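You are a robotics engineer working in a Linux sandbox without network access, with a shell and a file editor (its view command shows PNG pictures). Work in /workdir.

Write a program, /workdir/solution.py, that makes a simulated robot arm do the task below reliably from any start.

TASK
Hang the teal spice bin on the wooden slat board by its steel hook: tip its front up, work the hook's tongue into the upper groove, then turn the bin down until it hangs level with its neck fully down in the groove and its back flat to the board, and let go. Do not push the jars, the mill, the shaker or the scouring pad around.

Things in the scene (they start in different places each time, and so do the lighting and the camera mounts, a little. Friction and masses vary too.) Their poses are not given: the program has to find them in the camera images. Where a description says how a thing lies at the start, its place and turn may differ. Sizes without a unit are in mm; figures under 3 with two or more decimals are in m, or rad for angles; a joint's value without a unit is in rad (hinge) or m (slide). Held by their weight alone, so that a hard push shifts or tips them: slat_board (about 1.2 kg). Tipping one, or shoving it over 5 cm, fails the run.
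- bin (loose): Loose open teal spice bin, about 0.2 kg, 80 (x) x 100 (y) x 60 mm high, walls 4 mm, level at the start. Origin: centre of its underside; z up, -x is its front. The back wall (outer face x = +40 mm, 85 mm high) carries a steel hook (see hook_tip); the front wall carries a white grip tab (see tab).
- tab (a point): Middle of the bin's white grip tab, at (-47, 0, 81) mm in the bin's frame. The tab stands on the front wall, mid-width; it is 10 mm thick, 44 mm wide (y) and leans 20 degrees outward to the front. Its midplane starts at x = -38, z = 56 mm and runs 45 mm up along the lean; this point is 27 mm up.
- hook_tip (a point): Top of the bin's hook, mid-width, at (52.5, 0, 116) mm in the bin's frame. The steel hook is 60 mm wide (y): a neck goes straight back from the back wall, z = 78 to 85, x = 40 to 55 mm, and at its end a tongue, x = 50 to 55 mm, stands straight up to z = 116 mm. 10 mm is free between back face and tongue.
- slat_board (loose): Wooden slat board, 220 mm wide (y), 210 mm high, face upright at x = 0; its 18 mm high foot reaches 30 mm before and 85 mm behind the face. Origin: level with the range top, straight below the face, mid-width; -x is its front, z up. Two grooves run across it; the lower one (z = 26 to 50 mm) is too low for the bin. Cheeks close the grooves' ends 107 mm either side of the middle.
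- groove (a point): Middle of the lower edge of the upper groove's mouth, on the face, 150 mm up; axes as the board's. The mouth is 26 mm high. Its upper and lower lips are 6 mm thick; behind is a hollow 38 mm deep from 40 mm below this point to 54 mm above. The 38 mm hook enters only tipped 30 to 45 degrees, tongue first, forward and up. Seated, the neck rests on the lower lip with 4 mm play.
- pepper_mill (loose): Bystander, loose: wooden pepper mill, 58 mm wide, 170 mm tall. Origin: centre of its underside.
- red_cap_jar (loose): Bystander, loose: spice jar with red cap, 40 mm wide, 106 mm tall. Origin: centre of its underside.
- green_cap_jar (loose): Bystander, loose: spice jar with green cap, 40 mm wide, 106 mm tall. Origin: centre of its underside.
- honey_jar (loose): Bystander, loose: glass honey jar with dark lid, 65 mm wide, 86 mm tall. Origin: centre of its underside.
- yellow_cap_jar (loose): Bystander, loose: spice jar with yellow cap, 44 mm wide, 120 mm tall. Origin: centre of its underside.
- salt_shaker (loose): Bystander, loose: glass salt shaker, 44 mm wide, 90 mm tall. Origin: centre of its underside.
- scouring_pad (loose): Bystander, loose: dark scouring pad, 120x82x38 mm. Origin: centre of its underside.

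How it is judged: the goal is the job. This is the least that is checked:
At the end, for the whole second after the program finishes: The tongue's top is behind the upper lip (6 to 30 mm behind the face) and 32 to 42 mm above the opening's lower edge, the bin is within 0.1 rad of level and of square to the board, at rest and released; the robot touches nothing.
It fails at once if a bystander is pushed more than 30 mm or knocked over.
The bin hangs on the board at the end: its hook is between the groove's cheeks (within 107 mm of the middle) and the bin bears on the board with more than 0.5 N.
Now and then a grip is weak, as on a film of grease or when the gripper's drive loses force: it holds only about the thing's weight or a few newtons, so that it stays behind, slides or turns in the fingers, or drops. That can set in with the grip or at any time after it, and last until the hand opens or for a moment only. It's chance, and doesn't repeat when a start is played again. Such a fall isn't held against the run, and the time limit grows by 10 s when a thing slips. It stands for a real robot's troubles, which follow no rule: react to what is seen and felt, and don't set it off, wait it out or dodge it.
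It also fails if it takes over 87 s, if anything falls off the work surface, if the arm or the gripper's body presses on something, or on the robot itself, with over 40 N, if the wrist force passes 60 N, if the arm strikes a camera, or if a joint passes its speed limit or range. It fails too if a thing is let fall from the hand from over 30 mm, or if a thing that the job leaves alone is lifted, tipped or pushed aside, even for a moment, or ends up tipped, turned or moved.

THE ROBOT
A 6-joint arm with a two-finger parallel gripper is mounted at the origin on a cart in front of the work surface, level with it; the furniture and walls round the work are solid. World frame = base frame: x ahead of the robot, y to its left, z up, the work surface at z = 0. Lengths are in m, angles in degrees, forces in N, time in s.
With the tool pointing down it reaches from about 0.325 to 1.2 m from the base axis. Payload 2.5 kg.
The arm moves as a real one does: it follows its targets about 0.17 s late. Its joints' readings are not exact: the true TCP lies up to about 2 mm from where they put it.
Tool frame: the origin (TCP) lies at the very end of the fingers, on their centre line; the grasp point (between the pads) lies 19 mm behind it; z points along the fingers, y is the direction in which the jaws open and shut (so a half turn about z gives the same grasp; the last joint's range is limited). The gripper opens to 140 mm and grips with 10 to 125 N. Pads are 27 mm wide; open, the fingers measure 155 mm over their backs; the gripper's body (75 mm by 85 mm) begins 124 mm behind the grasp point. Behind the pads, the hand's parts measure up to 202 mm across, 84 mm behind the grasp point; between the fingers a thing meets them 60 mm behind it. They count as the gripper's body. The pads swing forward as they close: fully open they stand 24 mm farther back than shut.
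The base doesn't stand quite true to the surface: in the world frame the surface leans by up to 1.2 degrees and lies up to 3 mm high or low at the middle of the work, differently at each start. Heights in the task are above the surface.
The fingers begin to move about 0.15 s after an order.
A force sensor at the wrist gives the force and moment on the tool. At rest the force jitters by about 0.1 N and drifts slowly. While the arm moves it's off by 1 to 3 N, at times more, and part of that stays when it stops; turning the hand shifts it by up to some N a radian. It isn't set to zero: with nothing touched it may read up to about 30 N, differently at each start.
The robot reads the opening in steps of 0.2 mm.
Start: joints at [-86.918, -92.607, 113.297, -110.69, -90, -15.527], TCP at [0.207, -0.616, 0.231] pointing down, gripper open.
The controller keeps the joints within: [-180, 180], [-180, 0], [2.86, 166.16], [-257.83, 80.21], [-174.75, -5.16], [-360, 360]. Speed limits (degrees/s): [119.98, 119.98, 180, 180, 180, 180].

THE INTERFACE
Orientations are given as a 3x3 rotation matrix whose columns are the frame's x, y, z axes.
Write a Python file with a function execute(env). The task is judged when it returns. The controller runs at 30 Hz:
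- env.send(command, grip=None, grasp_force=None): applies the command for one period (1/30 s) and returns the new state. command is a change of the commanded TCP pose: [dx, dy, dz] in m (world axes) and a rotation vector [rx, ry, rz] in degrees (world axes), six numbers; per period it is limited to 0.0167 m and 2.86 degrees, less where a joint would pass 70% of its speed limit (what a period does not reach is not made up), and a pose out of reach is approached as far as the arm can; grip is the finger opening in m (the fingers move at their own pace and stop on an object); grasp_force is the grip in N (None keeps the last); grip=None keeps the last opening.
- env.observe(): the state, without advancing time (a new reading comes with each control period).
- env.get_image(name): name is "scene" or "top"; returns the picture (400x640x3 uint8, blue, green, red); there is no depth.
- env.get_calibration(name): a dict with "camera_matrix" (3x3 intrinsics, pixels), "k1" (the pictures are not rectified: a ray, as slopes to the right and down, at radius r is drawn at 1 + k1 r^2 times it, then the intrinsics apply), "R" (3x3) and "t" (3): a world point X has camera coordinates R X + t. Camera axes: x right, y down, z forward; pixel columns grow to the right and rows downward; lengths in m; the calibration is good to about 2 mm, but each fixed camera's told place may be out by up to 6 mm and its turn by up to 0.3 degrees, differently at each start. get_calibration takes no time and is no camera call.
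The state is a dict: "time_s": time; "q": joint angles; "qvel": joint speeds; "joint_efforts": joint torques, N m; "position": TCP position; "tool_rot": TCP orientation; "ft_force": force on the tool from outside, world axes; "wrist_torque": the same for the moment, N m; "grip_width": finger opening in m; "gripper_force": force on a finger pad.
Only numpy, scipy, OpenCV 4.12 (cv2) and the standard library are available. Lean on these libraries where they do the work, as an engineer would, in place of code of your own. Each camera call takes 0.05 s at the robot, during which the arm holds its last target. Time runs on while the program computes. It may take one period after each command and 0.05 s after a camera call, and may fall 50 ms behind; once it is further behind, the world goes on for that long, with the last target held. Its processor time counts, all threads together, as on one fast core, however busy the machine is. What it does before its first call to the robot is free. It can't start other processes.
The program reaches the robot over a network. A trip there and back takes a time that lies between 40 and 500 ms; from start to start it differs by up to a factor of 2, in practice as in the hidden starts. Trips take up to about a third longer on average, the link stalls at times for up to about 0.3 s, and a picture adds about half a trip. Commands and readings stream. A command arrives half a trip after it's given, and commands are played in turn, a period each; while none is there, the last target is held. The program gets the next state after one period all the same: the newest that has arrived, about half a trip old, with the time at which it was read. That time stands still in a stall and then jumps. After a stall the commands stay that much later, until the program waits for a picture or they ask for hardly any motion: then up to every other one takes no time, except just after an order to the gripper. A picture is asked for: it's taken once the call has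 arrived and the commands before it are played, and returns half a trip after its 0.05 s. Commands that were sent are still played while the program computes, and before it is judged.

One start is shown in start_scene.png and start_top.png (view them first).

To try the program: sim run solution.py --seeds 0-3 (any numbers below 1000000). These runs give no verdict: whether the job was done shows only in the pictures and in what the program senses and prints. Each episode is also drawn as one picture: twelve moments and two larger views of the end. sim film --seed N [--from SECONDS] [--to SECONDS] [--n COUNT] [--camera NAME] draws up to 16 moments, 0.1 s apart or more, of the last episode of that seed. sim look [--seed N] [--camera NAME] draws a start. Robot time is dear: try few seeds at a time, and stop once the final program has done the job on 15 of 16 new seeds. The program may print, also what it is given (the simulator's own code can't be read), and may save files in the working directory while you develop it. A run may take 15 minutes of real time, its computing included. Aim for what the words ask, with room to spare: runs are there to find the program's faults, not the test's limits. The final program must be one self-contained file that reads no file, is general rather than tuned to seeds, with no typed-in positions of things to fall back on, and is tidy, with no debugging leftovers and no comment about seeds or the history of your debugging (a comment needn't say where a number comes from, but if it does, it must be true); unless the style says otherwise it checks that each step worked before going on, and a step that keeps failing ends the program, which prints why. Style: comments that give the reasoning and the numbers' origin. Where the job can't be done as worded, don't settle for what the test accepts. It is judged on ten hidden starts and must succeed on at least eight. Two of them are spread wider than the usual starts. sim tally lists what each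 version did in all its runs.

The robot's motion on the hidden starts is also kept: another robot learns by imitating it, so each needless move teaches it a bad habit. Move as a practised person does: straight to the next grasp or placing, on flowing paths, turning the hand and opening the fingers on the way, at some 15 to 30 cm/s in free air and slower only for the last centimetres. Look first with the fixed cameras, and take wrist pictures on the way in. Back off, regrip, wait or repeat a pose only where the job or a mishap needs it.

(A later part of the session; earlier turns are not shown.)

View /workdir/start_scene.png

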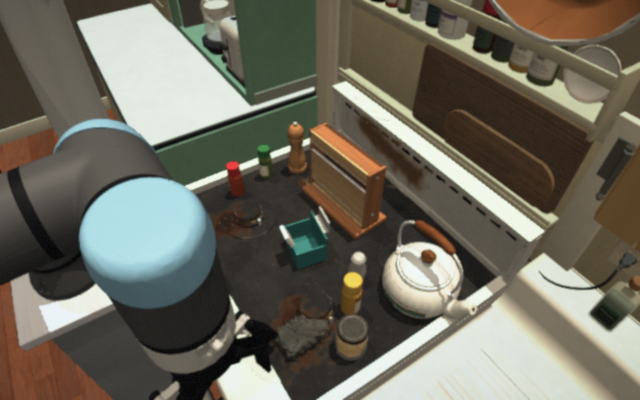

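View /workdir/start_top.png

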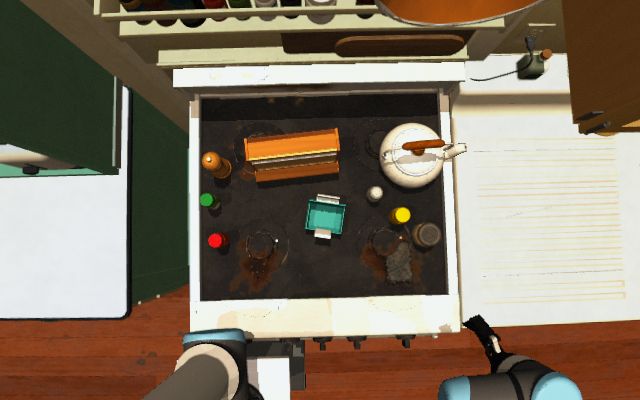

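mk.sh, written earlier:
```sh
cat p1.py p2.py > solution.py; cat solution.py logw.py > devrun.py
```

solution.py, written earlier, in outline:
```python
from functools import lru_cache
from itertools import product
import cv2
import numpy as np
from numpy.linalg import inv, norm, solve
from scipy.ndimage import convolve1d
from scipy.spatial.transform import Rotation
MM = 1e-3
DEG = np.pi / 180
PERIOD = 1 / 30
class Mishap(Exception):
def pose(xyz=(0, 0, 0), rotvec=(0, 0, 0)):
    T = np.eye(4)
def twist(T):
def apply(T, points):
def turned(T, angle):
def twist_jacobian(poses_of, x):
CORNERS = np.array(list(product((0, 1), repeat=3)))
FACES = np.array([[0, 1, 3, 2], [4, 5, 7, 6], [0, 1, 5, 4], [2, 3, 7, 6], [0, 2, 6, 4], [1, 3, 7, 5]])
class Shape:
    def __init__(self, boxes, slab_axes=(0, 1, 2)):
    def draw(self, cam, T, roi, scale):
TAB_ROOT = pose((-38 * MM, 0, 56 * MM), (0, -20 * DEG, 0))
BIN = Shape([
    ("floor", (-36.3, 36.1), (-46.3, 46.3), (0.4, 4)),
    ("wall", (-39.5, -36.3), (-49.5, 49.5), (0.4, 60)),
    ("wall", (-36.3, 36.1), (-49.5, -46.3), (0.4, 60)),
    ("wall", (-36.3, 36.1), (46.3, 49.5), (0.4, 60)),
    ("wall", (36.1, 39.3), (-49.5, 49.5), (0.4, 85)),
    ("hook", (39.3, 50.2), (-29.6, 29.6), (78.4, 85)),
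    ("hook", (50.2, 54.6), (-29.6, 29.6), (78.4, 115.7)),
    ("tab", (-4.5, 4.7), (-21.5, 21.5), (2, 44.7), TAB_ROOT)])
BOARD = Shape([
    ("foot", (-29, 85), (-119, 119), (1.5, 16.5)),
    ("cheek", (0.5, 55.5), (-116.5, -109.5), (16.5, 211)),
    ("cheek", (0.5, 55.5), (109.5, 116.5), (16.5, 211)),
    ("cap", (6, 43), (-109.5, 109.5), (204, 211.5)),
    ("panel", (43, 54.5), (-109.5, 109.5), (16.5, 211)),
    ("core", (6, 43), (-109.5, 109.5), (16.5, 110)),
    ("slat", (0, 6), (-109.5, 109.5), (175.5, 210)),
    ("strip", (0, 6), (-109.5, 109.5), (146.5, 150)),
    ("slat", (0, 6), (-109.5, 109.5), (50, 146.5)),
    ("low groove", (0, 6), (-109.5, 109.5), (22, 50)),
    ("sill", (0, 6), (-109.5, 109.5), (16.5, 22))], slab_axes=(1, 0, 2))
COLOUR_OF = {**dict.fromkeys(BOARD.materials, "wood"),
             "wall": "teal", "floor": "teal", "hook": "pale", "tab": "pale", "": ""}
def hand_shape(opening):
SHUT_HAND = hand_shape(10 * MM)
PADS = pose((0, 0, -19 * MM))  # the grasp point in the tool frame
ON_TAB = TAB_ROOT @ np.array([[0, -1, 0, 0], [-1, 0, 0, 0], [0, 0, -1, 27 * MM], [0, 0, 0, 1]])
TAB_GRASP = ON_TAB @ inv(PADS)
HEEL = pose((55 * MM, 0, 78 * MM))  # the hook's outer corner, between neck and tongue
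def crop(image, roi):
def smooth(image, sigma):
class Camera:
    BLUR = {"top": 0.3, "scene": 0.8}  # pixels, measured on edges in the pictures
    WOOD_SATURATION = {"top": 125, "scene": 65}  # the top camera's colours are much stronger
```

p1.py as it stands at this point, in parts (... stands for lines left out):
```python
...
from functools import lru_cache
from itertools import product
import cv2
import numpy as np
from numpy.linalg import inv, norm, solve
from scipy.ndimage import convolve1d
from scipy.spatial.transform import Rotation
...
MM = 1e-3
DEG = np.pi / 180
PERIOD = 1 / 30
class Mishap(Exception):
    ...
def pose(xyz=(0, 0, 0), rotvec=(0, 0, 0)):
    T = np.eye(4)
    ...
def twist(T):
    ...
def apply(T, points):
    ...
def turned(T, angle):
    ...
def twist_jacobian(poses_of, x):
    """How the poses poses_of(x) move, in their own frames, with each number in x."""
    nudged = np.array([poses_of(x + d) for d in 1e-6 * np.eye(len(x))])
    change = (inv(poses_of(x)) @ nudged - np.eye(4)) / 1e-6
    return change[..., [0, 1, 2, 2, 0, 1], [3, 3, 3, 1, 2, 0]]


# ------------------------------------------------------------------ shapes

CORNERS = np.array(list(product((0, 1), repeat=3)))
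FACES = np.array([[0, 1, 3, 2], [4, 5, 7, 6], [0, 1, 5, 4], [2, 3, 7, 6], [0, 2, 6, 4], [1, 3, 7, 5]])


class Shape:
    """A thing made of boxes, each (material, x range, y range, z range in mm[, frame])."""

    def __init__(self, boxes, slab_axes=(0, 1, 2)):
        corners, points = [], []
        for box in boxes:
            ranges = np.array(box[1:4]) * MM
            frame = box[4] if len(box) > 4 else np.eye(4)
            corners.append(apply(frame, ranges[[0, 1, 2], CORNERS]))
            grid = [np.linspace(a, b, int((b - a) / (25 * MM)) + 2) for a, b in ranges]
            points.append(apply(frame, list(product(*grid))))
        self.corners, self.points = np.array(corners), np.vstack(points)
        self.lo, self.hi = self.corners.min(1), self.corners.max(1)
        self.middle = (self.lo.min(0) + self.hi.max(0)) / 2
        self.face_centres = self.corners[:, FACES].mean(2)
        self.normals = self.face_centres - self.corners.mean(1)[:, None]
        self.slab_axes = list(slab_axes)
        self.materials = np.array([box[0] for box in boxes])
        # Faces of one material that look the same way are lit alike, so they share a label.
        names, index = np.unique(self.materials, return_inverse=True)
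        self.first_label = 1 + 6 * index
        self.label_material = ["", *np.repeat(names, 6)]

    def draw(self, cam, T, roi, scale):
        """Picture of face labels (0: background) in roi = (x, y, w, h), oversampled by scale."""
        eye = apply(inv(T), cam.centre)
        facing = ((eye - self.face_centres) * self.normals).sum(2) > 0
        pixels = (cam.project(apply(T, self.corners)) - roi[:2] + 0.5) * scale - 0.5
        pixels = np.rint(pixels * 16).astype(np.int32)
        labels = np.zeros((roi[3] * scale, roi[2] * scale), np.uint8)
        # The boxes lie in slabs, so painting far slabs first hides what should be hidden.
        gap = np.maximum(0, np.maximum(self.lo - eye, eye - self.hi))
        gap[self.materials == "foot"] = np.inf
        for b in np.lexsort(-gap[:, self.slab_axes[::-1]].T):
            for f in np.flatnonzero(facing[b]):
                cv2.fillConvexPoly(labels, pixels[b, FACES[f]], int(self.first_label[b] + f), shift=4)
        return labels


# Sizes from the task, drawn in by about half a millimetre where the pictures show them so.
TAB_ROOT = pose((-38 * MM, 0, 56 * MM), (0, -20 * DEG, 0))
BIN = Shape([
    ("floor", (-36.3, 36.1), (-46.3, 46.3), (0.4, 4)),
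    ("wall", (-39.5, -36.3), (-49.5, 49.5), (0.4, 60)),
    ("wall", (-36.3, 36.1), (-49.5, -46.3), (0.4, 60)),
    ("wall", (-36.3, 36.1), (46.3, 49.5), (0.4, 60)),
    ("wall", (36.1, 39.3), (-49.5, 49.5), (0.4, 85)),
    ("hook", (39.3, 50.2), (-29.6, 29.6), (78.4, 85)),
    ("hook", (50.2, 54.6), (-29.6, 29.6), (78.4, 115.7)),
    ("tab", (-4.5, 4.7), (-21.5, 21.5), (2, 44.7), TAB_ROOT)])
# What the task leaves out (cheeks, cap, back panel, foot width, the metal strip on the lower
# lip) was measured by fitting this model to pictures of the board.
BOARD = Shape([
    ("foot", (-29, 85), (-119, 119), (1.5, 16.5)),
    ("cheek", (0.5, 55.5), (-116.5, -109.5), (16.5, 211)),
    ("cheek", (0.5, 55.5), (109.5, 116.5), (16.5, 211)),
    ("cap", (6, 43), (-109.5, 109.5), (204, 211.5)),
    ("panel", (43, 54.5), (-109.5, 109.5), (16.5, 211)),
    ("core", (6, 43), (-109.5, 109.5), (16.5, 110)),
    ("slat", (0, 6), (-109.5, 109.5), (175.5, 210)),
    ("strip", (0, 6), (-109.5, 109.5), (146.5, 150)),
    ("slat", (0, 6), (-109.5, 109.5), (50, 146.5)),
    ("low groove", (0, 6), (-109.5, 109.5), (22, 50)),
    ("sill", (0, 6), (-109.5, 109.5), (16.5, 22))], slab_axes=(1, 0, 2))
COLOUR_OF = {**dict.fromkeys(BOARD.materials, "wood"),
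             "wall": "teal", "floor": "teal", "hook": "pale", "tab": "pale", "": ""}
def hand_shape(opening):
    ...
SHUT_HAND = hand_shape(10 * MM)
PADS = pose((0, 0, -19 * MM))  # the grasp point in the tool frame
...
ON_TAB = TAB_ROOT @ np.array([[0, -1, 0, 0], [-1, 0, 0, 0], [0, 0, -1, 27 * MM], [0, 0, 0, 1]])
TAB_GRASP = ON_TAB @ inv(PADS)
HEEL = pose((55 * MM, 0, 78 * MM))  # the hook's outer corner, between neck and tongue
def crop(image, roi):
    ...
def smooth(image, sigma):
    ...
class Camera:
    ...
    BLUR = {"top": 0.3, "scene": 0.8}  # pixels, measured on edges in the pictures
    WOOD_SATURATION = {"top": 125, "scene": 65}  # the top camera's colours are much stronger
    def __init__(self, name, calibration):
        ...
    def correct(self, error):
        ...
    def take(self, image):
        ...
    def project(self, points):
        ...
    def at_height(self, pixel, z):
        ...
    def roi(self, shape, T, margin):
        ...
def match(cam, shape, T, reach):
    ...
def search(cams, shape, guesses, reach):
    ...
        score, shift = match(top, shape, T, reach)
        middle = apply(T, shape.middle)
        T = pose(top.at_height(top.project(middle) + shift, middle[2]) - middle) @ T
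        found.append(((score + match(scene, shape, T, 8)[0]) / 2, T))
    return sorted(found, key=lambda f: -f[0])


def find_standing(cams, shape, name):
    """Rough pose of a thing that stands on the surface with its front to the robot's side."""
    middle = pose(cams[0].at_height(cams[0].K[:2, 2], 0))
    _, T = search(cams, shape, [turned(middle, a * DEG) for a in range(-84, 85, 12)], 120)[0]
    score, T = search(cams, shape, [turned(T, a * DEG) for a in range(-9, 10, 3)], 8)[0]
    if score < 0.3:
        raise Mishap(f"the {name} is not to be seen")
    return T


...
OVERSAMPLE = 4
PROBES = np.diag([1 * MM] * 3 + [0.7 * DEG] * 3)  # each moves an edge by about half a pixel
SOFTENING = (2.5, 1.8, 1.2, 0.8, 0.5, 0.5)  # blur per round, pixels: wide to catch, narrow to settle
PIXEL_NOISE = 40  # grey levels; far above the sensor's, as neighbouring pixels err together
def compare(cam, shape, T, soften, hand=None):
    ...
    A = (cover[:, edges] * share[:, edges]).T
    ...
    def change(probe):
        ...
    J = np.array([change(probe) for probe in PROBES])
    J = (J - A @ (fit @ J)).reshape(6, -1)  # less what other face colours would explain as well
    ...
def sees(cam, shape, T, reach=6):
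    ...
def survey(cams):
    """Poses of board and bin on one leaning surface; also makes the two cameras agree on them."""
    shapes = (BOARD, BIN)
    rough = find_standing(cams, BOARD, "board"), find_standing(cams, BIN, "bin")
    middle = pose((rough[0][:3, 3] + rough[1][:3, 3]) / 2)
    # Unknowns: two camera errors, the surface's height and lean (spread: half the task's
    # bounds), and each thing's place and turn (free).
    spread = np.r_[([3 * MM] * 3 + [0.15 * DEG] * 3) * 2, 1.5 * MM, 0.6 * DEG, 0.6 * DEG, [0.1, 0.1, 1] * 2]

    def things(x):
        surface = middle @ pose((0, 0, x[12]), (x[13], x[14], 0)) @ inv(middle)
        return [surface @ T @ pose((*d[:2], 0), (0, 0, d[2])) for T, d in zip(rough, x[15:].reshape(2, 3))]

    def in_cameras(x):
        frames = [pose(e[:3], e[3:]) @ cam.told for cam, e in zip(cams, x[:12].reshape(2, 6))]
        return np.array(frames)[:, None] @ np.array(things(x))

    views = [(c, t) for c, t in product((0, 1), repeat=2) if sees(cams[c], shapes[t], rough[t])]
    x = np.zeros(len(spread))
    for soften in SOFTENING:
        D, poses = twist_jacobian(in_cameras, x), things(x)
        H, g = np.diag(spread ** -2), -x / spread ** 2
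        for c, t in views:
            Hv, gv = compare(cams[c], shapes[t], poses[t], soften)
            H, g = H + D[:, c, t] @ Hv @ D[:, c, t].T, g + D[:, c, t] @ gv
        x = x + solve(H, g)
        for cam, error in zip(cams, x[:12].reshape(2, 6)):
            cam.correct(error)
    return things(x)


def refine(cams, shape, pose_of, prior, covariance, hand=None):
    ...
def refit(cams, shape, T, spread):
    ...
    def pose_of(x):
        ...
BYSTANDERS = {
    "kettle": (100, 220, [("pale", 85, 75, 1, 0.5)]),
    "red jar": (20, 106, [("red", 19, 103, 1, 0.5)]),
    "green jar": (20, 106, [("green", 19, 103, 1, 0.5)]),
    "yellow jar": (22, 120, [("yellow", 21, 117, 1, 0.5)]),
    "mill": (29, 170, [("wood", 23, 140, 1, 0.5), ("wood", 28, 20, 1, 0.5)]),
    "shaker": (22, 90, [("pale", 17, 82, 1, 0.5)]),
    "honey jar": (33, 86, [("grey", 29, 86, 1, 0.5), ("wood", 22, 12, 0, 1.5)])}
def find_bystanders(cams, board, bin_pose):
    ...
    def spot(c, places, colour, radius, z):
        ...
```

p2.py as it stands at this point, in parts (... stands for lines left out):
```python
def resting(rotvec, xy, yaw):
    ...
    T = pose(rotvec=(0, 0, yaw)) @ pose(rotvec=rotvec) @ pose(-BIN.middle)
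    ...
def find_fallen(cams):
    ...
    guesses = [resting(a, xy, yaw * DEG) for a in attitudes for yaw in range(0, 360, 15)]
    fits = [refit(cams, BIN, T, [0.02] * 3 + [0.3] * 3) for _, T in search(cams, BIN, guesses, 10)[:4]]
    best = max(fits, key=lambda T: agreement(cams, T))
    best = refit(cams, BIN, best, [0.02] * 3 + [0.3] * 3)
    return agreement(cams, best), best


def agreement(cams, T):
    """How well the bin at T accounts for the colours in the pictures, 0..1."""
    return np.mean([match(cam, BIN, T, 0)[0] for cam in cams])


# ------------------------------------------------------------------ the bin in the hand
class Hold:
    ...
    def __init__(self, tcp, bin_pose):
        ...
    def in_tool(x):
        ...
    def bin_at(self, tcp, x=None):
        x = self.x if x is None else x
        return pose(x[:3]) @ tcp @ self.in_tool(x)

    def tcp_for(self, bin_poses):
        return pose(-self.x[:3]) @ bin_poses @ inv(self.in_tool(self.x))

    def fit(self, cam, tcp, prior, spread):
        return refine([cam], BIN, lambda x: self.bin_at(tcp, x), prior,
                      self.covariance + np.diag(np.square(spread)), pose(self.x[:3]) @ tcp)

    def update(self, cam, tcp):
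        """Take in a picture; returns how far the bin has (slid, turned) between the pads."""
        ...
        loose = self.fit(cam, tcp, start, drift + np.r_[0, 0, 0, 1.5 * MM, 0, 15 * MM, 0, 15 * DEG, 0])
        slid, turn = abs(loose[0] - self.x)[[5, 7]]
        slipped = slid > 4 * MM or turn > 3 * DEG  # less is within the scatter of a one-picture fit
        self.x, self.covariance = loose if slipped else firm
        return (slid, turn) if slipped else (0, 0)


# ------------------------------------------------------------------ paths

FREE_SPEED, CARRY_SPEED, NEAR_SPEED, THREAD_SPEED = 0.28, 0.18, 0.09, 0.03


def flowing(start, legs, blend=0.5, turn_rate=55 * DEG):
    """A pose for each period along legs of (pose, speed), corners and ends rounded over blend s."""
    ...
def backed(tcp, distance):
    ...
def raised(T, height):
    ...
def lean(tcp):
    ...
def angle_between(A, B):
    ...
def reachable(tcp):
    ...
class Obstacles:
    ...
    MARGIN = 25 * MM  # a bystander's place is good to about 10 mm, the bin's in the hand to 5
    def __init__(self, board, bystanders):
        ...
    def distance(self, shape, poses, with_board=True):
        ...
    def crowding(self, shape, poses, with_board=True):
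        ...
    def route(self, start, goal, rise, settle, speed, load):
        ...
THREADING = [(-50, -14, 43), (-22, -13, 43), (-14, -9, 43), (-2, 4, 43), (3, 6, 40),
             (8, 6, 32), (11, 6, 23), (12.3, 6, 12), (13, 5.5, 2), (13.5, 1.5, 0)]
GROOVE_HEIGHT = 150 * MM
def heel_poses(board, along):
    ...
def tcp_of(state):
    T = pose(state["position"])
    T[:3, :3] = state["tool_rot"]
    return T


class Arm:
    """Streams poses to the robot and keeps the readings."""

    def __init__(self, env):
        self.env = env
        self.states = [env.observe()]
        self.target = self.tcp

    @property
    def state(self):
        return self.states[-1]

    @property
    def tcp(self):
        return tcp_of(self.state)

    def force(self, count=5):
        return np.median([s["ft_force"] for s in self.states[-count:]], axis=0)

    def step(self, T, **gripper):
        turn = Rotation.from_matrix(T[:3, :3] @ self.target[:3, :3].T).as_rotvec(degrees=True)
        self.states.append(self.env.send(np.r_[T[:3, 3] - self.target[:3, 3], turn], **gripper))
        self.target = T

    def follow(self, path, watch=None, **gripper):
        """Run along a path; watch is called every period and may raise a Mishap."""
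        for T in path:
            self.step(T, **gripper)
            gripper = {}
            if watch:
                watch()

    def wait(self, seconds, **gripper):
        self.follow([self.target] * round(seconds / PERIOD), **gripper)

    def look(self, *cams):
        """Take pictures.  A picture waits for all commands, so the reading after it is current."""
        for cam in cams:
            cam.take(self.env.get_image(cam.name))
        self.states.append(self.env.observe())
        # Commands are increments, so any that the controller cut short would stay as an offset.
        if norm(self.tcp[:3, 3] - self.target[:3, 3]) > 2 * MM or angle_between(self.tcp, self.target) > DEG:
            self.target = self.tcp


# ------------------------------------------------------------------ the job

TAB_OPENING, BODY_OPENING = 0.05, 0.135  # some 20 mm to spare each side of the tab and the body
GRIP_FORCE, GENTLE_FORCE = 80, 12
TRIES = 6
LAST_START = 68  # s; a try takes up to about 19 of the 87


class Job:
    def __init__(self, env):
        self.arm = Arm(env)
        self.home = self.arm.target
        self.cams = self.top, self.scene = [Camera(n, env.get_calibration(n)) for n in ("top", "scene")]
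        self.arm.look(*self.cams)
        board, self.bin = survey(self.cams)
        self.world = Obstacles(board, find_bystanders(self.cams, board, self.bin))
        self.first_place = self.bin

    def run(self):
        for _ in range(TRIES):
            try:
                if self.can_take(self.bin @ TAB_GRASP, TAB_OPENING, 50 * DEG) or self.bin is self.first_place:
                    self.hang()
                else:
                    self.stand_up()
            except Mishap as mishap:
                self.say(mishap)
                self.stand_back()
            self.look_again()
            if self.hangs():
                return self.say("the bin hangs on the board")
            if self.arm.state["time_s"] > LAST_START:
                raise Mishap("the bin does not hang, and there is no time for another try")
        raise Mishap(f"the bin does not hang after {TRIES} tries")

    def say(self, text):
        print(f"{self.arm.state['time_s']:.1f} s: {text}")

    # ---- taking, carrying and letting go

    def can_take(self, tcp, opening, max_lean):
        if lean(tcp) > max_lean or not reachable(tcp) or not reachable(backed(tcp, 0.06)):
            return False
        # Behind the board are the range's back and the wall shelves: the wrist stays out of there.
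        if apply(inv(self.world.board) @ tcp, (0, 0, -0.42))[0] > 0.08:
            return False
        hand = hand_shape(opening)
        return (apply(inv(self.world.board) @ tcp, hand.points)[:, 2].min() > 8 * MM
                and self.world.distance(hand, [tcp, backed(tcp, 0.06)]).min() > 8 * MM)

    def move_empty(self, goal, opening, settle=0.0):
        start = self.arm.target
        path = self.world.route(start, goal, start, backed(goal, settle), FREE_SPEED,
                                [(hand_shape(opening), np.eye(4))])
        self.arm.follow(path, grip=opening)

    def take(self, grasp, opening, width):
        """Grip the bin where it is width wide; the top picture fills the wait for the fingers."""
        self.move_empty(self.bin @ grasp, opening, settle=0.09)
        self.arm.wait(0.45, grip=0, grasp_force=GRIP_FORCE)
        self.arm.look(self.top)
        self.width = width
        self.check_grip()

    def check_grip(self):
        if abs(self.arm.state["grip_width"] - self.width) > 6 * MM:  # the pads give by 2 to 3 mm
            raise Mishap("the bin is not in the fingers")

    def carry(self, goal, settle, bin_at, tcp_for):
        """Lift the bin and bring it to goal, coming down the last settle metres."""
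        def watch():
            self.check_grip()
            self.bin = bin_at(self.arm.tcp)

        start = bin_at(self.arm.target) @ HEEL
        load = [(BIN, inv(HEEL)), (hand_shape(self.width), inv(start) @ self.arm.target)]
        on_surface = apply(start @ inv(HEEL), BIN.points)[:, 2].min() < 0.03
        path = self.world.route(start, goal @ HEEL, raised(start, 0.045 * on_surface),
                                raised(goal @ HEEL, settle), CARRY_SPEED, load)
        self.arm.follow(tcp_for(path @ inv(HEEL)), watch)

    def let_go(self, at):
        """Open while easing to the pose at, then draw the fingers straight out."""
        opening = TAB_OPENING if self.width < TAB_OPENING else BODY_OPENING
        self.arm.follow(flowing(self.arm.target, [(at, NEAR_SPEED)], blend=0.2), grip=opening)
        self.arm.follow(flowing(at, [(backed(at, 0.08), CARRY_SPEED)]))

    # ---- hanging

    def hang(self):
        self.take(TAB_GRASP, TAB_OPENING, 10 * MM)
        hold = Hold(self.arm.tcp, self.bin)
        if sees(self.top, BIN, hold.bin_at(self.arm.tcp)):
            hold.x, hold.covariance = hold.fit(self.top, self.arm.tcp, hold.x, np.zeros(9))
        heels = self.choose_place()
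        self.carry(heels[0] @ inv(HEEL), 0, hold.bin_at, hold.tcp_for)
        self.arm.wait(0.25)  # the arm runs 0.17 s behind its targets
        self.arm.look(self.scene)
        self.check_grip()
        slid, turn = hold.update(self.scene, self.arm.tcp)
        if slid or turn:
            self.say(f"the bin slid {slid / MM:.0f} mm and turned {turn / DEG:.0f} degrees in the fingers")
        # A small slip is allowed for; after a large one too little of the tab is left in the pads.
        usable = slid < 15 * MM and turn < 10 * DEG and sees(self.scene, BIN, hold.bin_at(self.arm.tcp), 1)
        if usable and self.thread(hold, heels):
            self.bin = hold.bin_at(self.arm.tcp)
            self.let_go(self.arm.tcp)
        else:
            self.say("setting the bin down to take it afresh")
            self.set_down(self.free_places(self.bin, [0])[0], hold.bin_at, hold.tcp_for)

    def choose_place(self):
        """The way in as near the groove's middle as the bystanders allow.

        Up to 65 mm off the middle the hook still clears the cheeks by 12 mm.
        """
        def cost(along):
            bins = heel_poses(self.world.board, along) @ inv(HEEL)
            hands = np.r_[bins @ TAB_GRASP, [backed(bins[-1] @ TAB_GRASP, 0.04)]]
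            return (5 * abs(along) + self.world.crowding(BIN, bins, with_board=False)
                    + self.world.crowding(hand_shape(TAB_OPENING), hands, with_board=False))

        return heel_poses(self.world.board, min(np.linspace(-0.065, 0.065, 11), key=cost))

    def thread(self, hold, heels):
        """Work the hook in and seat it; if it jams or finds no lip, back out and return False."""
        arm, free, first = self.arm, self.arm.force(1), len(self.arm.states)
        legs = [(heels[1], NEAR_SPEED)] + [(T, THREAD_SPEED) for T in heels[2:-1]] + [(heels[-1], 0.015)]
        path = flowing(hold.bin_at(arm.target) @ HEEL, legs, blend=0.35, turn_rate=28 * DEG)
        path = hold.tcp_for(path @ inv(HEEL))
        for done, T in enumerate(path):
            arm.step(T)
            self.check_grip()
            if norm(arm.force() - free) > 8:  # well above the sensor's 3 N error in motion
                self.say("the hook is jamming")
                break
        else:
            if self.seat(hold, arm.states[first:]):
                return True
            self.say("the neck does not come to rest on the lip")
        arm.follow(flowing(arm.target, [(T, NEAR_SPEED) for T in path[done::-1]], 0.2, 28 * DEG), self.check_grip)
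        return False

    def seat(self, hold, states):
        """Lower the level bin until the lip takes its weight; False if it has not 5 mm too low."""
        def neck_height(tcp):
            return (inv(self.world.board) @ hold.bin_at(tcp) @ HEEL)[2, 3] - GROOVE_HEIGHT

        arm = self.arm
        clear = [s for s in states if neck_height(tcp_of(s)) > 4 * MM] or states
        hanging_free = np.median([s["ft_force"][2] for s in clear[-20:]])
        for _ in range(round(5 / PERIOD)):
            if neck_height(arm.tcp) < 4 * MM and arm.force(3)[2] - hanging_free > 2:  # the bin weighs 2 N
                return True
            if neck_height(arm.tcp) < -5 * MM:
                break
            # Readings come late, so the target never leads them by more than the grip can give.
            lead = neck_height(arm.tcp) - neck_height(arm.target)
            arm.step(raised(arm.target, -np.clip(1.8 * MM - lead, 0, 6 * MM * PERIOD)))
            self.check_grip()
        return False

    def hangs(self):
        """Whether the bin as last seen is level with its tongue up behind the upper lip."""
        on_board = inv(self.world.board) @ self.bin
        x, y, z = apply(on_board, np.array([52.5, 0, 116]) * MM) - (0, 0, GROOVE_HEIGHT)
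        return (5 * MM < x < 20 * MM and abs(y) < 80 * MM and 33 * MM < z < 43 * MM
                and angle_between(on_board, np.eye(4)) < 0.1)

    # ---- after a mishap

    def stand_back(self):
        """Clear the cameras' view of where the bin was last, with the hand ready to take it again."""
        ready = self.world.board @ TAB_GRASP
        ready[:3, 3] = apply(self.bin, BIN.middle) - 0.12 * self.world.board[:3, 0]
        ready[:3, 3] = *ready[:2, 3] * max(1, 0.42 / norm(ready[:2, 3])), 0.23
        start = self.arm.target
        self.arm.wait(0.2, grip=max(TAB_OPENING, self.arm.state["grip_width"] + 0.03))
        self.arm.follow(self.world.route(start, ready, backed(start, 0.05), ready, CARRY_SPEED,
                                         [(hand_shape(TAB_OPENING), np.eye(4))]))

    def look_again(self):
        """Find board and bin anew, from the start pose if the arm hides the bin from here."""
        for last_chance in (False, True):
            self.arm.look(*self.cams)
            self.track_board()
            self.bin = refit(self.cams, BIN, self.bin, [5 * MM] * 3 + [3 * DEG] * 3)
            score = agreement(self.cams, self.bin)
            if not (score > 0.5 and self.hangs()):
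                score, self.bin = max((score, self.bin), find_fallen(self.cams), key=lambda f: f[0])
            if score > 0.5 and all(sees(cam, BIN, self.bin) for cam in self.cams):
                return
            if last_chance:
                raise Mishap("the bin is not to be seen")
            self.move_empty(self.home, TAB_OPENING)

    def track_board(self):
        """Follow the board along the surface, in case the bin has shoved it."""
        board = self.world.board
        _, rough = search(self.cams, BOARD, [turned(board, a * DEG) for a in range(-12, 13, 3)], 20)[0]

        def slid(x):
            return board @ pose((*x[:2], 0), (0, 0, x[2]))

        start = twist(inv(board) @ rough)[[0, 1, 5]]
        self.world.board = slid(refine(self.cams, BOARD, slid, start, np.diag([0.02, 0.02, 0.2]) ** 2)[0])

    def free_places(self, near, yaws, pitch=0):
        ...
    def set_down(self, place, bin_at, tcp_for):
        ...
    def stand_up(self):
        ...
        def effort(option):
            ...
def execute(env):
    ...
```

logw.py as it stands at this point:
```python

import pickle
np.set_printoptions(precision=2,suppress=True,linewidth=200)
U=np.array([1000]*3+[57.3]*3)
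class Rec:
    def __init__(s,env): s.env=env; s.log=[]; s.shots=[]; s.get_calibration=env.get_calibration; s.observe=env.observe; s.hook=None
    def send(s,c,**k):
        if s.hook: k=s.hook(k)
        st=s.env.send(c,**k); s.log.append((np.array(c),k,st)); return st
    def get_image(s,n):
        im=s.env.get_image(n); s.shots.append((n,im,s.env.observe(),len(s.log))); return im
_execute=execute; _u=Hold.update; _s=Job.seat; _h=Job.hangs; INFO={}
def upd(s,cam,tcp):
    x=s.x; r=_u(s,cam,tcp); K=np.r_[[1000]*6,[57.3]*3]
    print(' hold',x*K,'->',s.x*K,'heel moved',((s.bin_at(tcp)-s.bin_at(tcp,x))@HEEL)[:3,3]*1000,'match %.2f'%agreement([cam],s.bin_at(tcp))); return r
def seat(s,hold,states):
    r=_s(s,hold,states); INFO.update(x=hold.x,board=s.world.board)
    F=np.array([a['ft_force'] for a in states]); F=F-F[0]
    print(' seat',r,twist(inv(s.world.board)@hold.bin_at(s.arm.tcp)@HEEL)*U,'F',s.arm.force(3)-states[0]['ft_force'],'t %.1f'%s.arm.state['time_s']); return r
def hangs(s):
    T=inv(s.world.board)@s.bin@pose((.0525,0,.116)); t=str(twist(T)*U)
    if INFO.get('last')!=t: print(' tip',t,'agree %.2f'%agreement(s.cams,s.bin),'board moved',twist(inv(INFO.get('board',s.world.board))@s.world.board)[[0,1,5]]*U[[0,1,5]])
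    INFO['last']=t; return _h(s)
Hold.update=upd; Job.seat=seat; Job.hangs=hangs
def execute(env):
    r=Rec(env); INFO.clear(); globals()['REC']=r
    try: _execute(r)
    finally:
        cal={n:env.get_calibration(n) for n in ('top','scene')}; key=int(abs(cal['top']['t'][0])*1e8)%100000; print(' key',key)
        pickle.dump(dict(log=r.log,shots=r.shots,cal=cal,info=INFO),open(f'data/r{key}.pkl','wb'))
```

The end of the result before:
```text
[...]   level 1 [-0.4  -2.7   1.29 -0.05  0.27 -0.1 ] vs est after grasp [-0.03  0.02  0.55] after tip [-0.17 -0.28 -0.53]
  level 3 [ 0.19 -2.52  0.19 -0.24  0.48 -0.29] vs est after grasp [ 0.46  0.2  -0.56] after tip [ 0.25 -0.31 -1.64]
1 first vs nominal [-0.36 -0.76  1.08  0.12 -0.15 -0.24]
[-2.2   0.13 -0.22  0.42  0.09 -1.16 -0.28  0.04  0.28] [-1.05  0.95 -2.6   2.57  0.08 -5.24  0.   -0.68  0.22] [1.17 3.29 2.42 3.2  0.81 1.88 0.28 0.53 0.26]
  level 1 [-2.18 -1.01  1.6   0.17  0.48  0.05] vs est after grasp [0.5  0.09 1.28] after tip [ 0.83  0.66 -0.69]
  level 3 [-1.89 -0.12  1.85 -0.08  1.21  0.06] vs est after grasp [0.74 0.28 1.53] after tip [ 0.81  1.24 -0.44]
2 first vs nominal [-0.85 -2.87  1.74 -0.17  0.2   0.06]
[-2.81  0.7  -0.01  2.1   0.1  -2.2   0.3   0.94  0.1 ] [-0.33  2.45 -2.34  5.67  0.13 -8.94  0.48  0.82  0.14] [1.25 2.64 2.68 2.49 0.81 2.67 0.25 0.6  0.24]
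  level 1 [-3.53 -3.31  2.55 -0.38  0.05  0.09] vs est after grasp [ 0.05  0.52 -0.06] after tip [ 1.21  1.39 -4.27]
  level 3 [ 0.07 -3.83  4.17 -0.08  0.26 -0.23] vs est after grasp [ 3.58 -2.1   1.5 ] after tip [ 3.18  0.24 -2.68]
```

```bash
cd /workdir; cat > t6.py <<'E'
from solution import *
import pickle
np.set_printoptions(precision=2,suppress=True,linewidth=200)
T=[]
for i in range(3):
    d=pickle.load(open(f'data/m{i}.pkl','rb')); cams=[Camera(n,c) for n,c in zip(('top','scene'),d['cal'])]
    def use(k):
        for c,im in zip(cams,d['shots'][k][0]): c.take(im)
        return tcp_of(d['shots'][k][1])
    use(0); B,b=survey(cams)
    for c,k in ((0,1),(0,2),(0,3),(1,1),(1,3)):
        G=use(k); cam=cams[c]; im=cam.image
        white = np.percentile(im[::4, ::4], 90, axis=(0, 1)); h,s,v=cv2.split(cv2.cvtColor(cv2.transform(im, np.diag(white.max() / white)),cv2.COLOR_BGR2HSV))
        m=((h>85)&(h<112)&(s>35)&(v>70)).astype(np.uint8)
        n,L,st,ce=cv2.connectedComponentsWithStats(m); p=cam.project(apply(G,(0,0,-.41))); j=L[int(p[1]),int(p[0])]
        sc=norm(cam.centre-apply(G,(0,0,-.41)))/cam.K[0,0]*1000
        print(i,c,k,'r %.1f'%(np.sqrt(st[j,4]/np.pi)*sc),[(ce[j]-cam.project(apply(G,(0,0,-dd))))*sc for dd in (.400,.405,.41)])
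        o=im.copy(); o[(L==j)&(cv2.erode(m,None)==0)]=(0,0,255); x,y=p.astype(int); T.append(cv2.resize(cv2.getRectSubPix(o,(90,90),(float(x),float(y))),None,fx=3,fy=3))
cv2.imwrite('a.png',np.vstack([np.hstack(T[i:i+5]) for i in (0,5,10)]))
E=[]
for i in (0,1,2,3,4,5,6,7,9,10,16,20,23,24,25,32,33):
    d=pickle.load(open(f'data/s{i}.pkl','rb')); cams=[Camera(n,d['c'+n]) for n in ('top','scene')]
    for c in cams: c.take(d[c.name])
    B,b=survey(cams); P=apply(B,(0,0,.1)); a=[c.project(P) for c in cams]; [c.correct(np.zeros(6)) for c in cams]
    E.append(np.r_[a[0]-cams[0].project(P),a[1]-cams[1].project(P),B[2,3]*1000,B[:2,2]*57.3])
print(np.mean(E,0),np.std(E,0))
E
python3 t6.py
```

View /workdir/a.png

```text
0 0 1 r 49.5 [array([-2.66, -5.62]), array([-2.59, -8.18]), array([ -2.51, -10.76])]
0 0 2 r 41.6 [array([-1.99, -3.01]), array([-1.87,  0.05]), array([-1.75,  3.14])]
0 0 3 r 49.6 [array([-2.24, -5.81]), array([-1.73, -7.91]), array([ -1.22, -10.04])]
0 1 1 r 50.4 [array([5.13, 3.97]), array([8.1 , 7.43]), array([11.1 , 10.93])]
0 1 3 r 48.5 [array([5.95, 2.22]), array([8.73, 6.43]), array([11.52, 10.67])]
1 0 1 r 49.6 [array([-4.16, -5.01]), array([-3.45, -7.47]), array([-2.74, -9.95])]
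1 0 2 r 41.9 [array([-5.09,  0.74]), array([-4.01,  3.89]), array([-2.91,  7.07])]
1 0 3 r 48.7 [array([-5.34, -3.86]), array([-5.28, -5.84]), array([-5.23, -7.84])]
1 1 1 r 48.2 [array([1.27, 4.44]), array([4.29, 8.23]), array([ 7.33, 12.06])]
1 1 3 r 48.8 [array([-0.11,  2.29]), array([2.23, 6.26]), array([ 4.59, 10.28])]
2 0 1 r 49.1 [array([-4.92, -4.72]), array([-3.74, -6.65]), array([-2.56, -8.6 ])]
2 0 2 r 42.3 [array([-6.96, -0.9 ]), array([-5.89,  1.99]), array([-4.8,  4.9])]
2 0 3 r 48.3 [array([-7.5 , -4.33]), array([-7.42, -6.52]), array([-7.34, -8.73])]
2 1 1 r 44.8 [array([2.05, 0.59]), array([4.76, 4.71]), array([7.5 , 8.87])]
2 1 3 r 49.3 [array([ 1.49, -0.52]), array([4.1, 3.4]), array([6.75, 7.35])]
[ 0.09 -0.07 -0.16 -0.04 -0.27  0.14 -0.16] [0.99 0.79 0.83 1.06 1.12 0.74 0.58]
```

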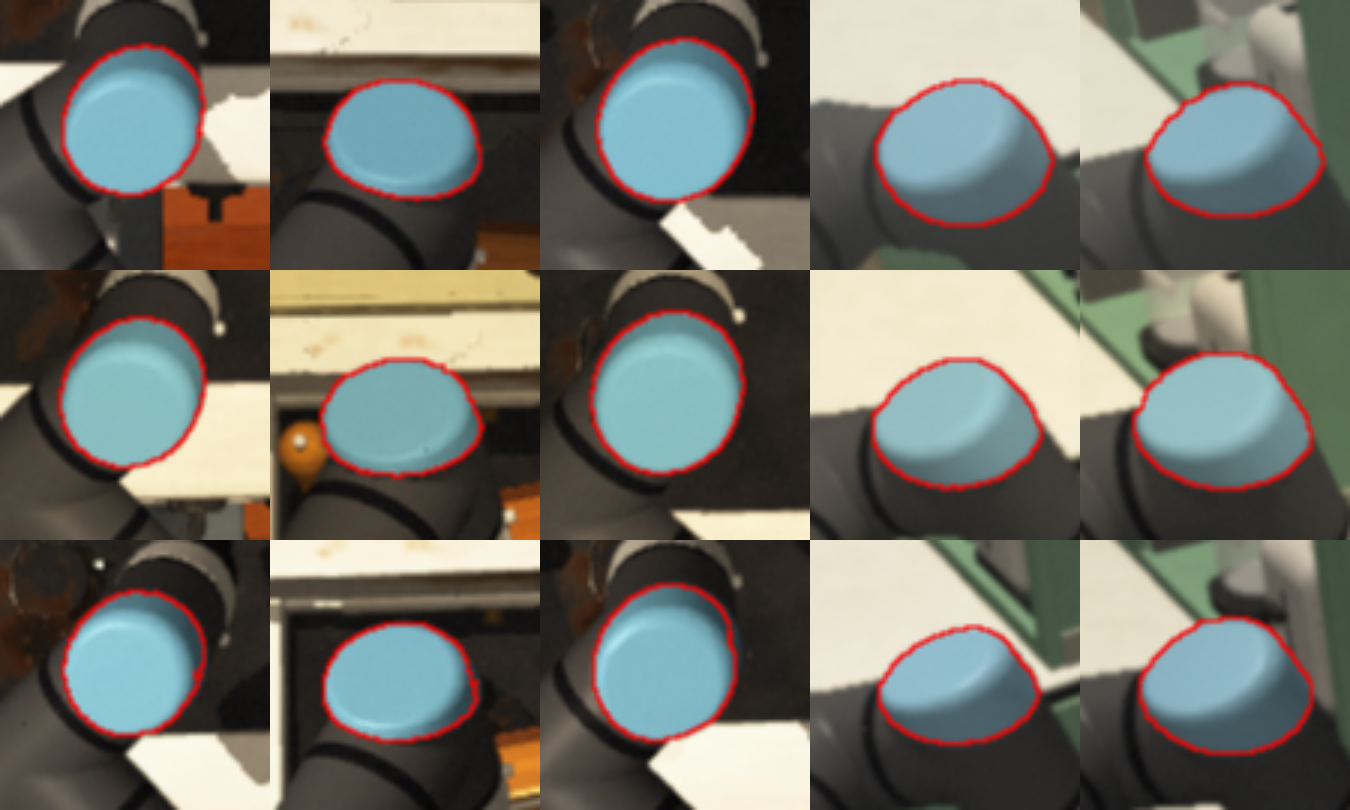

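```bash
cd /workdir; python3 - <<'E'
s=open('p1.py').read()
s=s.replace('BIN = Shape([\n','BIN_BOXES = [\n').replace('(2, 44.7), TAB_ROOT)])\n','''(2, 44.7), TAB_ROOT)]
BIN = Shape(BIN_BOXES)
HOOKED_BIN = Shape([box for box in BIN_BOXES if box[0] != "hook"])  # the groove hides the hook
''')
s=s.replace('def find_standing(cams, shape, name):','def find_standing(cams, shape, name, max_turn):').replace("stands on the surface with its front to the robot's side.","stands on the surface, within max_turn degrees of facing -x.")
s=s.replace("[turned(middle, a * DEG) for a in range(-84, 85, 12)]","[turned(middle, a * DEG) for a in range(-max_turn, max_turn + 1, 12)]").replace('BOARD, "board")','BOARD, "board", 48)').replace('BIN, "bin")','BIN, "bin", 84)')
open('p1.py','w').write(s)
s=open('p2.py').read()
a=s.index('    def fit(self, cam'); b=s.index('# ------------------------------------------------------------------ paths')
s=s[:a]+'''    def fit(self, cam, shape, tcp, prior, slack=0):
        drift = np.r_[[0.8 * MM] * 3, [0.2 * MM] * 3, [0.2 * DEG] * 3]  # arm and camera errors vary with place
        return refine([cam], shape, lambda x: self.bin_at(tcp, x), prior,
                      self.covariance + np.diag((drift + slack) ** 2), pose(self.x[:3]) @ tcp)

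    def update(self, cam, shape, tcp):
        """Take in a picture, if it shows the bin."""
        if sees(cam, shape, self.bin_at(tcp)):
            self.x, self.covariance = self.fit(cam, shape, tcp, self.x)

    def update_after_carry(self, cam, tcp):
        """Take in a picture; returns how far the bin has (slid, turned) between the pads."""
        firm = self.fit(cam, BIN, tcp, self.x)
        slips = [self.x + np.r_[0, 0, 0, 0, 0, slide * MM, 0, turn * DEG, 0]
                 for slide in range(0, 31, 6) for turn in range(-42, 43, 7)]
        start = max(slips, key=lambda x: match(cam, BIN, self.bin_at(tcp, x), 1)[0])
        loose = self.fit(cam, BIN, tcp, start, np.r_[0, 0, 0, 0.5 * MM, 0, 15 * MM, 0, 15 * DEG, 0])
        slid, turn = (loose[0] - firm[0])[5], abs(loose[0] - self.x)[7]
        slipped = slid > 3 * MM or turn > 3.5 * DEG  # less is within the scatter of a one-picture fit
        self.x, self.covariance = loose if slipped else firm
        return (slid, turn) if slipped else (0, 0)

    def doubt(self, heel):
        """Standard deviation of the heel's place along its x axis, once brought to the pose heel."""
        tcp = self.tcp_for(heel @ inv(HEEL))
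        d = twist_jacobian(lambda x: self.bin_at(tcp, x) @ HEEL, self.x)[:, 0]
        return np.sqrt(d @ self.covariance @ d)


'''+s[b:]
s=s.replace('''        if sees(self.top, BIN, hold.bin_at(self.arm.tcp)):
            hold.x, hold.covariance = hold.fit(self.top, self.arm.tcp, hold.x, np.zeros(9))
''','''        hold.update(self.top, BIN, self.arm.tcp)
''').replace("hold.update(self.scene, self.arm.tcp)","hold.update_after_carry(self.scene, self.arm.tcp)")
a=s.index('    def thread(self'); b=s.index('    def seat(self')
s=s[:a]+'''    def thread(self, hold, heels):
        """Work the hook in and seat it; if it jams or finds no lip, back out and return False."""
        arm, free, first = self.arm, self.arm.force(1), len(self.arm.states)
        legs = list(zip(heels[1:], [NEAR_SPEED] + [THREAD_SPEED] * (len(heels) - 3) + [THREAD_SPEED / 2]))
        trail = [arm.target]

        def advance(legs):
            path = flowing(hold.bin_at(arm.target) @ HEEL, legs, blend=0.35, turn_rate=28 * DEG)
            for T in hold.tcp_for(path @ inv(HEEL)):
                arm.step(T)
                trail.append(T)
                self.check_grip()
                if norm(arm.force() - free) > 8:  # well above the sensor's 3 N error in motion
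                    self.say("the hook is jamming")
                    return False
            return True

        # Level, the groove leaves 2 mm either way.  After a carry with much yaw, the pictures
        # so far cannot tell a sideways grip offset from a lengthwise one well enough for that.
        clear = True
        if hold.doubt(heels[-1]) > 0 * MM:
            clear, legs = advance(legs[:-2]), legs[-2:]
            if clear:
                arm.wait(SETTLE)
                arm.look(self.top, self.scene)
                hold.update(self.top, HOOKED_BIN, arm.tcp)
        if clear and advance(legs) and self.seat(hold, arm.states[first:]):
            return True
        arm.follow(flowing(arm.target, [(T, THREAD_SPEED * 2) for T in trail[::-1]], 0.2, 28 * DEG), self.check_grip)
        return False

'''+s[b:]
s=s.replace('''            self.check_grip()
        return False

    def hangs''','''            self.check_grip()
        self.say("the neck does not come to rest on the lip")
        return False

    def hangs''')
s=s.replace("self.arm.wait(0.25)  # the arm runs 0.17 s behind its targets","self.arm.wait(SETTLE)").replace("TRIES = 6","SETTLE = 0.25  # s before a picture; the arm runs 0.17 s behind its targets\nTRIES = 6")
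s=s.replace('def agreement(cams, T):','def agreement(cams, T, shape=BIN):').replace("match(cam, BIN, T, 0)[0] for","match(cam, shape, T, 0)[0] for")
a=s.index('    def look_again(self'); b=s.index('    def track_board(self')
s=s[:a]+'''    def look_again(self):
        """Whether the bin hangs; if not, find it, from the start pose if the arm hides it."""
        for last_chance in (False, True):
            self.arm.look(*self.cams)
            if self.hangs():
                return True
            self.track_board()
            if self.hangs():
                return True
            score, self.bin = find_fallen(self.cams)
            if score > 0.5 and all(sees(cam, BIN, self.bin) for cam in self.cams):
                return False
            if last_chance:
                raise Mishap("the bin is not to be seen")
            self.move_empty(self.home, TAB_OPENING)

'''+s[b:]
s=s.replace("            self.look_again()\n            if self.hangs():\n                return self.say","            if self.look_again():\n                return self.say")
a=s.index('    def hangs(self'); b=s.index('    # ---- after a mishap')
s=s[:a]+'''    def hangs(self):
        """Whether the pictures show the bin level, with its tongue up behind the upper lip."""
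        board = self.world.board
        seated = heel_poses(board, 0)[-1] @ inv(HEEL)
        _, seen = search(self.cams, HOOKED_BIN, [seated], 35)[0]
        seen = refit(self.cams, HOOKED_BIN, seen, [5 * MM] * 3 + [3 * DEG] * 3)
        x, y, z = apply(inv(board) @ seen, np.array([52.5, 0, 116]) * MM) - (0, 0, GROOVE_HEIGHT)
        # Seated, the tip is 8.5 to 12.5 mm behind the face and 38 mm up; 3 to 4 mm is added for the fit.
        return (5.5 * MM < x < 16 * MM and abs(y) < 80 * MM and 34 * MM < z < 42 * MM
                and angle_between(seen, board) < 0.1 and agreement(self.cams, seen, HOOKED_BIN) > 0.5)

'''+s[b:]
open('p2.py','w').write(s)
s=open('logw.py').read()
a=s.index('_execute=execute'); b=s.index('def execute')
s=s[:a]+'''_execute=execute; _u=Hold.update_after_carry; _u1=Hold.update; _s=Job.seat; _h=Job.hangs; _d=Hold.doubt; _r=refit; _ff=find_fallen; INFO={}; K=np.r_[[1000]*6,[57.3]*3]
def upd(s,cam,tcp):
    x=s.x; r=_u(s,cam,tcp)
    print(' hold',s.x*K,'heel moved',((s.bin_at(tcp)-s.bin_at(tcp,x))@HEEL)[:3,3]*1000,'match %.2f'%agreement([cam],s.bin_at(tcp))); return r
def upd1(s,cam,shape,tcp):
    x=s.x; _u1(s,cam,shape,tcp)
    if shape is HOOKED_BIN: print(' mid heel moved',((s.bin_at(tcp)-s.bin_at(tcp,x))@HEEL)[:3,3]*1000,'match %.2f'%agreement([cam],s.bin_at(tcp),shape))
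def doubt(s,h):
    r=_d(s,h); print(' doubt %.2f'%(r*1000)); return r
def seat(s,hold,states):
    r=_s(s,hold,states); INFO.update(x=hold.x,board=s.world.board)
    F=np.array([a['ft_force'] for a in states]); F=convolve1d(F-F[0],np.ones(5)/5,axis=0)
    print(' seat',r,twist(inv(s.world.board)@hold.bin_at(s.arm.tcp)@HEEL)[:3]*1000,'F',s.arm.force(3)-states[0]['ft_force'],'maxF',abs(F).max(0),'t %.1f'%s.arm.state['time_s']); return r
def refit(*a): INFO['fit']=_r(*a); return INFO['fit']
def find_fallen(c):
    r=_ff(c); print(' fallen %.2f'%r[0],r[1][:3,3]*1000,Rotation.from_matrix(r[1][:3,:3]).as_euler('ZXY',degrees=True),'low %.1f'%(1000*apply(r[1],BIN.points)[:,2].min())); return r
def hangs(s):
    r=_h(s); print(' tip',r,twist(inv(s.world.board)@INFO['fit']@pose((.0525,0,.116)))*U,'agree %.2f'%agreement(s.cams,INFO['fit'],HOOKED_BIN)); return r
Hold.update_after_carry=upd; Hold.update=upd1; Hold.doubt=doubt; Job.seat=seat; Job.hangs=hangs
'''+s[b:]
open('logw.py','w').write(s)
E
sh mk.sh; sim run devrun.py --seeds 2,4,16,23,24,33
```

```text
seed 2: ran (20.61 s, 0.94 s of it while the program computed)
  peaks (forces smoothed over 0.04 s; joint_speed as a share of its limit): {'wrist_N': 13.6, 'joint_speed': 0.35}
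  printed:
     hold [ 1.15  3.73 -1.88  3.25  0.18 -4.36  0.3   0.54  0.04] heel moved [ 5.63 -0.6   2.98] match 0.75
     doubt 1.92
     mid heel moved [ 2.12 -0.12 -0.48] match 0.50
     seat True [ 13.38  -0.1  148.9 ] F [-2.06  0.14  3.11] maxF [0.75 0.53 0.8 ] t 16.2
     tip True [ 10.18  -0.92 186.65   0.23  -0.23  -0.26] agree 0.66
    19.0 s: the bin hangs on the board
     key 38143
seed 4: ran (19.19 s, 0.92 s of it while the program computed)
  peaks (forces smoothed over 0.04 s; joint_speed as a share of its limit): {'wrist_N': 7.16, 'joint_speed': 0.35}
  printed:
     hold [-4.    1.29  0.39 -0.37  0.25  0.29  0.79  0.22  0.21] heel moved [-0.76  0.3   0.51] match 0.80
     doubt 0.90
     mid heel moved [-0.49  0.63 -0.48] match 0.38
     seat True [ 13.37 -65.01 151.61] F [-0.88  0.64  2.21] maxF [1.84 0.73 0.74] t 15.0
     tip True [ 10.47 -64.1  187.37  -1.16  -0.04  -0.21] agree 0.57
    17.6 s: the bin hangs on the board
     key 33165
seed 16: ran (18.46 s, 1.0 s of it while the program computed)
  peaks (forces smoothed over 0.04 s; joint_speed as a share of its limit): {'wrist_N': 8.88, 'joint_speed': 0.45}
  printed:
     hold [ 0.66 -1.76 -2.59 -1.44 -0.31 -1.71 -0.24 -0.24 -0.04] heel moved [ 2.45 -0.06 -0.63] match 0.72
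     doubt 1.61
     mid heel moved [-0.06  0.26 -0.57] match 0.44
     seat True [ 13.39   0.07 149.46] F [-0.21  0.22  2.14] maxF [0.79 0.64 0.81] t 14.5
     tip True [ 12.86  -0.49 186.02  -0.22   2.4   -0.3 ] agree 0.66
    16.9 s: the bin hangs on the board
     key 38338
seed 23: ran (20.5 s, 1.4 s of it while the program computed)
  peaks (forces smoothed over 0.04 s; joint_speed as a share of its limit): {'wrist_N': 8.85, 'joint_speed': 0.37}
  printed:
     hold [-0.56  0.03 -1.31  0.41  0.02 -0.87 -0.3   0.12  0.03] heel moved [ 1.06 -0.09  0.18] match 0.73
     doubt 1.01
     mid heel moved [ 0.94 -0.11  0.05] match 0.42
     seat True [ 13.42   0.08 149.45] F [-0.05  0.23  3.16] maxF [0.91 0.63 1.52] t 16.3
     tip True [  8.69   0.12 187.94   0.13  -1.65   0.22] agree 0.62
    18.8 s: the bin hangs on the board
     key 47655
seed 24: ran (19.11 s, 1.27 s of it while the program computed)
  peaks (forces smoothed over 0.04 s; joint_speed as a share of its limit): {'wrist_N': 10.45, 'joint_speed': 0.35}
  printed:
     hold [-2.6   0.2   0.93 -0.15  0.08  1.79  0.81 -0.78 -0.32] heel moved [-2.    1.    0.97] match 0.84
     doubt 2.32
     mid heel moved [-1.45 -0.61 -0.31] match 0.37
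     seat True [ 13.49  -0.03 149.13] F [-0.62  0.27  2.18] maxF [1.08 0.66 0.69] t 15.3
     tip True [ 10.77   0.13 185.77   0.16  -0.12   0.29] agree 0.65
    17.5 s: the bin hangs on the board
     key 25347
seed 33: ran (17.2 s, 0.72 s of it while the program computed)
  peaks (forces smoothed over 0.04 s; joint_speed as a share of its limit): {'wrist_N': 9.92, 'joint_speed': 0.31}
  printed:
     hold [ 0.06 -0.09  0.71 -0.21  0.03  0.52  0.19 -0.12  0.17] heel moved [0.18 0.28 0.89] match 0.81
     doubt 1.07
     mid heel moved [ 0.26 -0.18 -0.08] match 0.51
     seat True [ 13.49 -52.02 150.66] F [-1.03  0.35  3.04] maxF [1.03 0.94 0.82] t 13.5
     tip True [ 10.01 -52.42 186.5    0.39  -0.37   0.1 ] agree 0.60
    15.7 s: the bin hangs on the board
     key 22071
seed 2 drawn, picture: /workdir/pics/film_29_2.png
seed 4 drawn, picture: /workdir/pics/film_29_4.png
seed 16 drawn, picture: /workdir/pics/film_29_16.png
seed 23 drawn, picture: /workdir/pics/film_29_23.png
seed 24 drawn, picture: /workdir/pics/film_29_24.png
seed 33 drawn, picture: /workdir/pics/film_29_33.png
6 run
```

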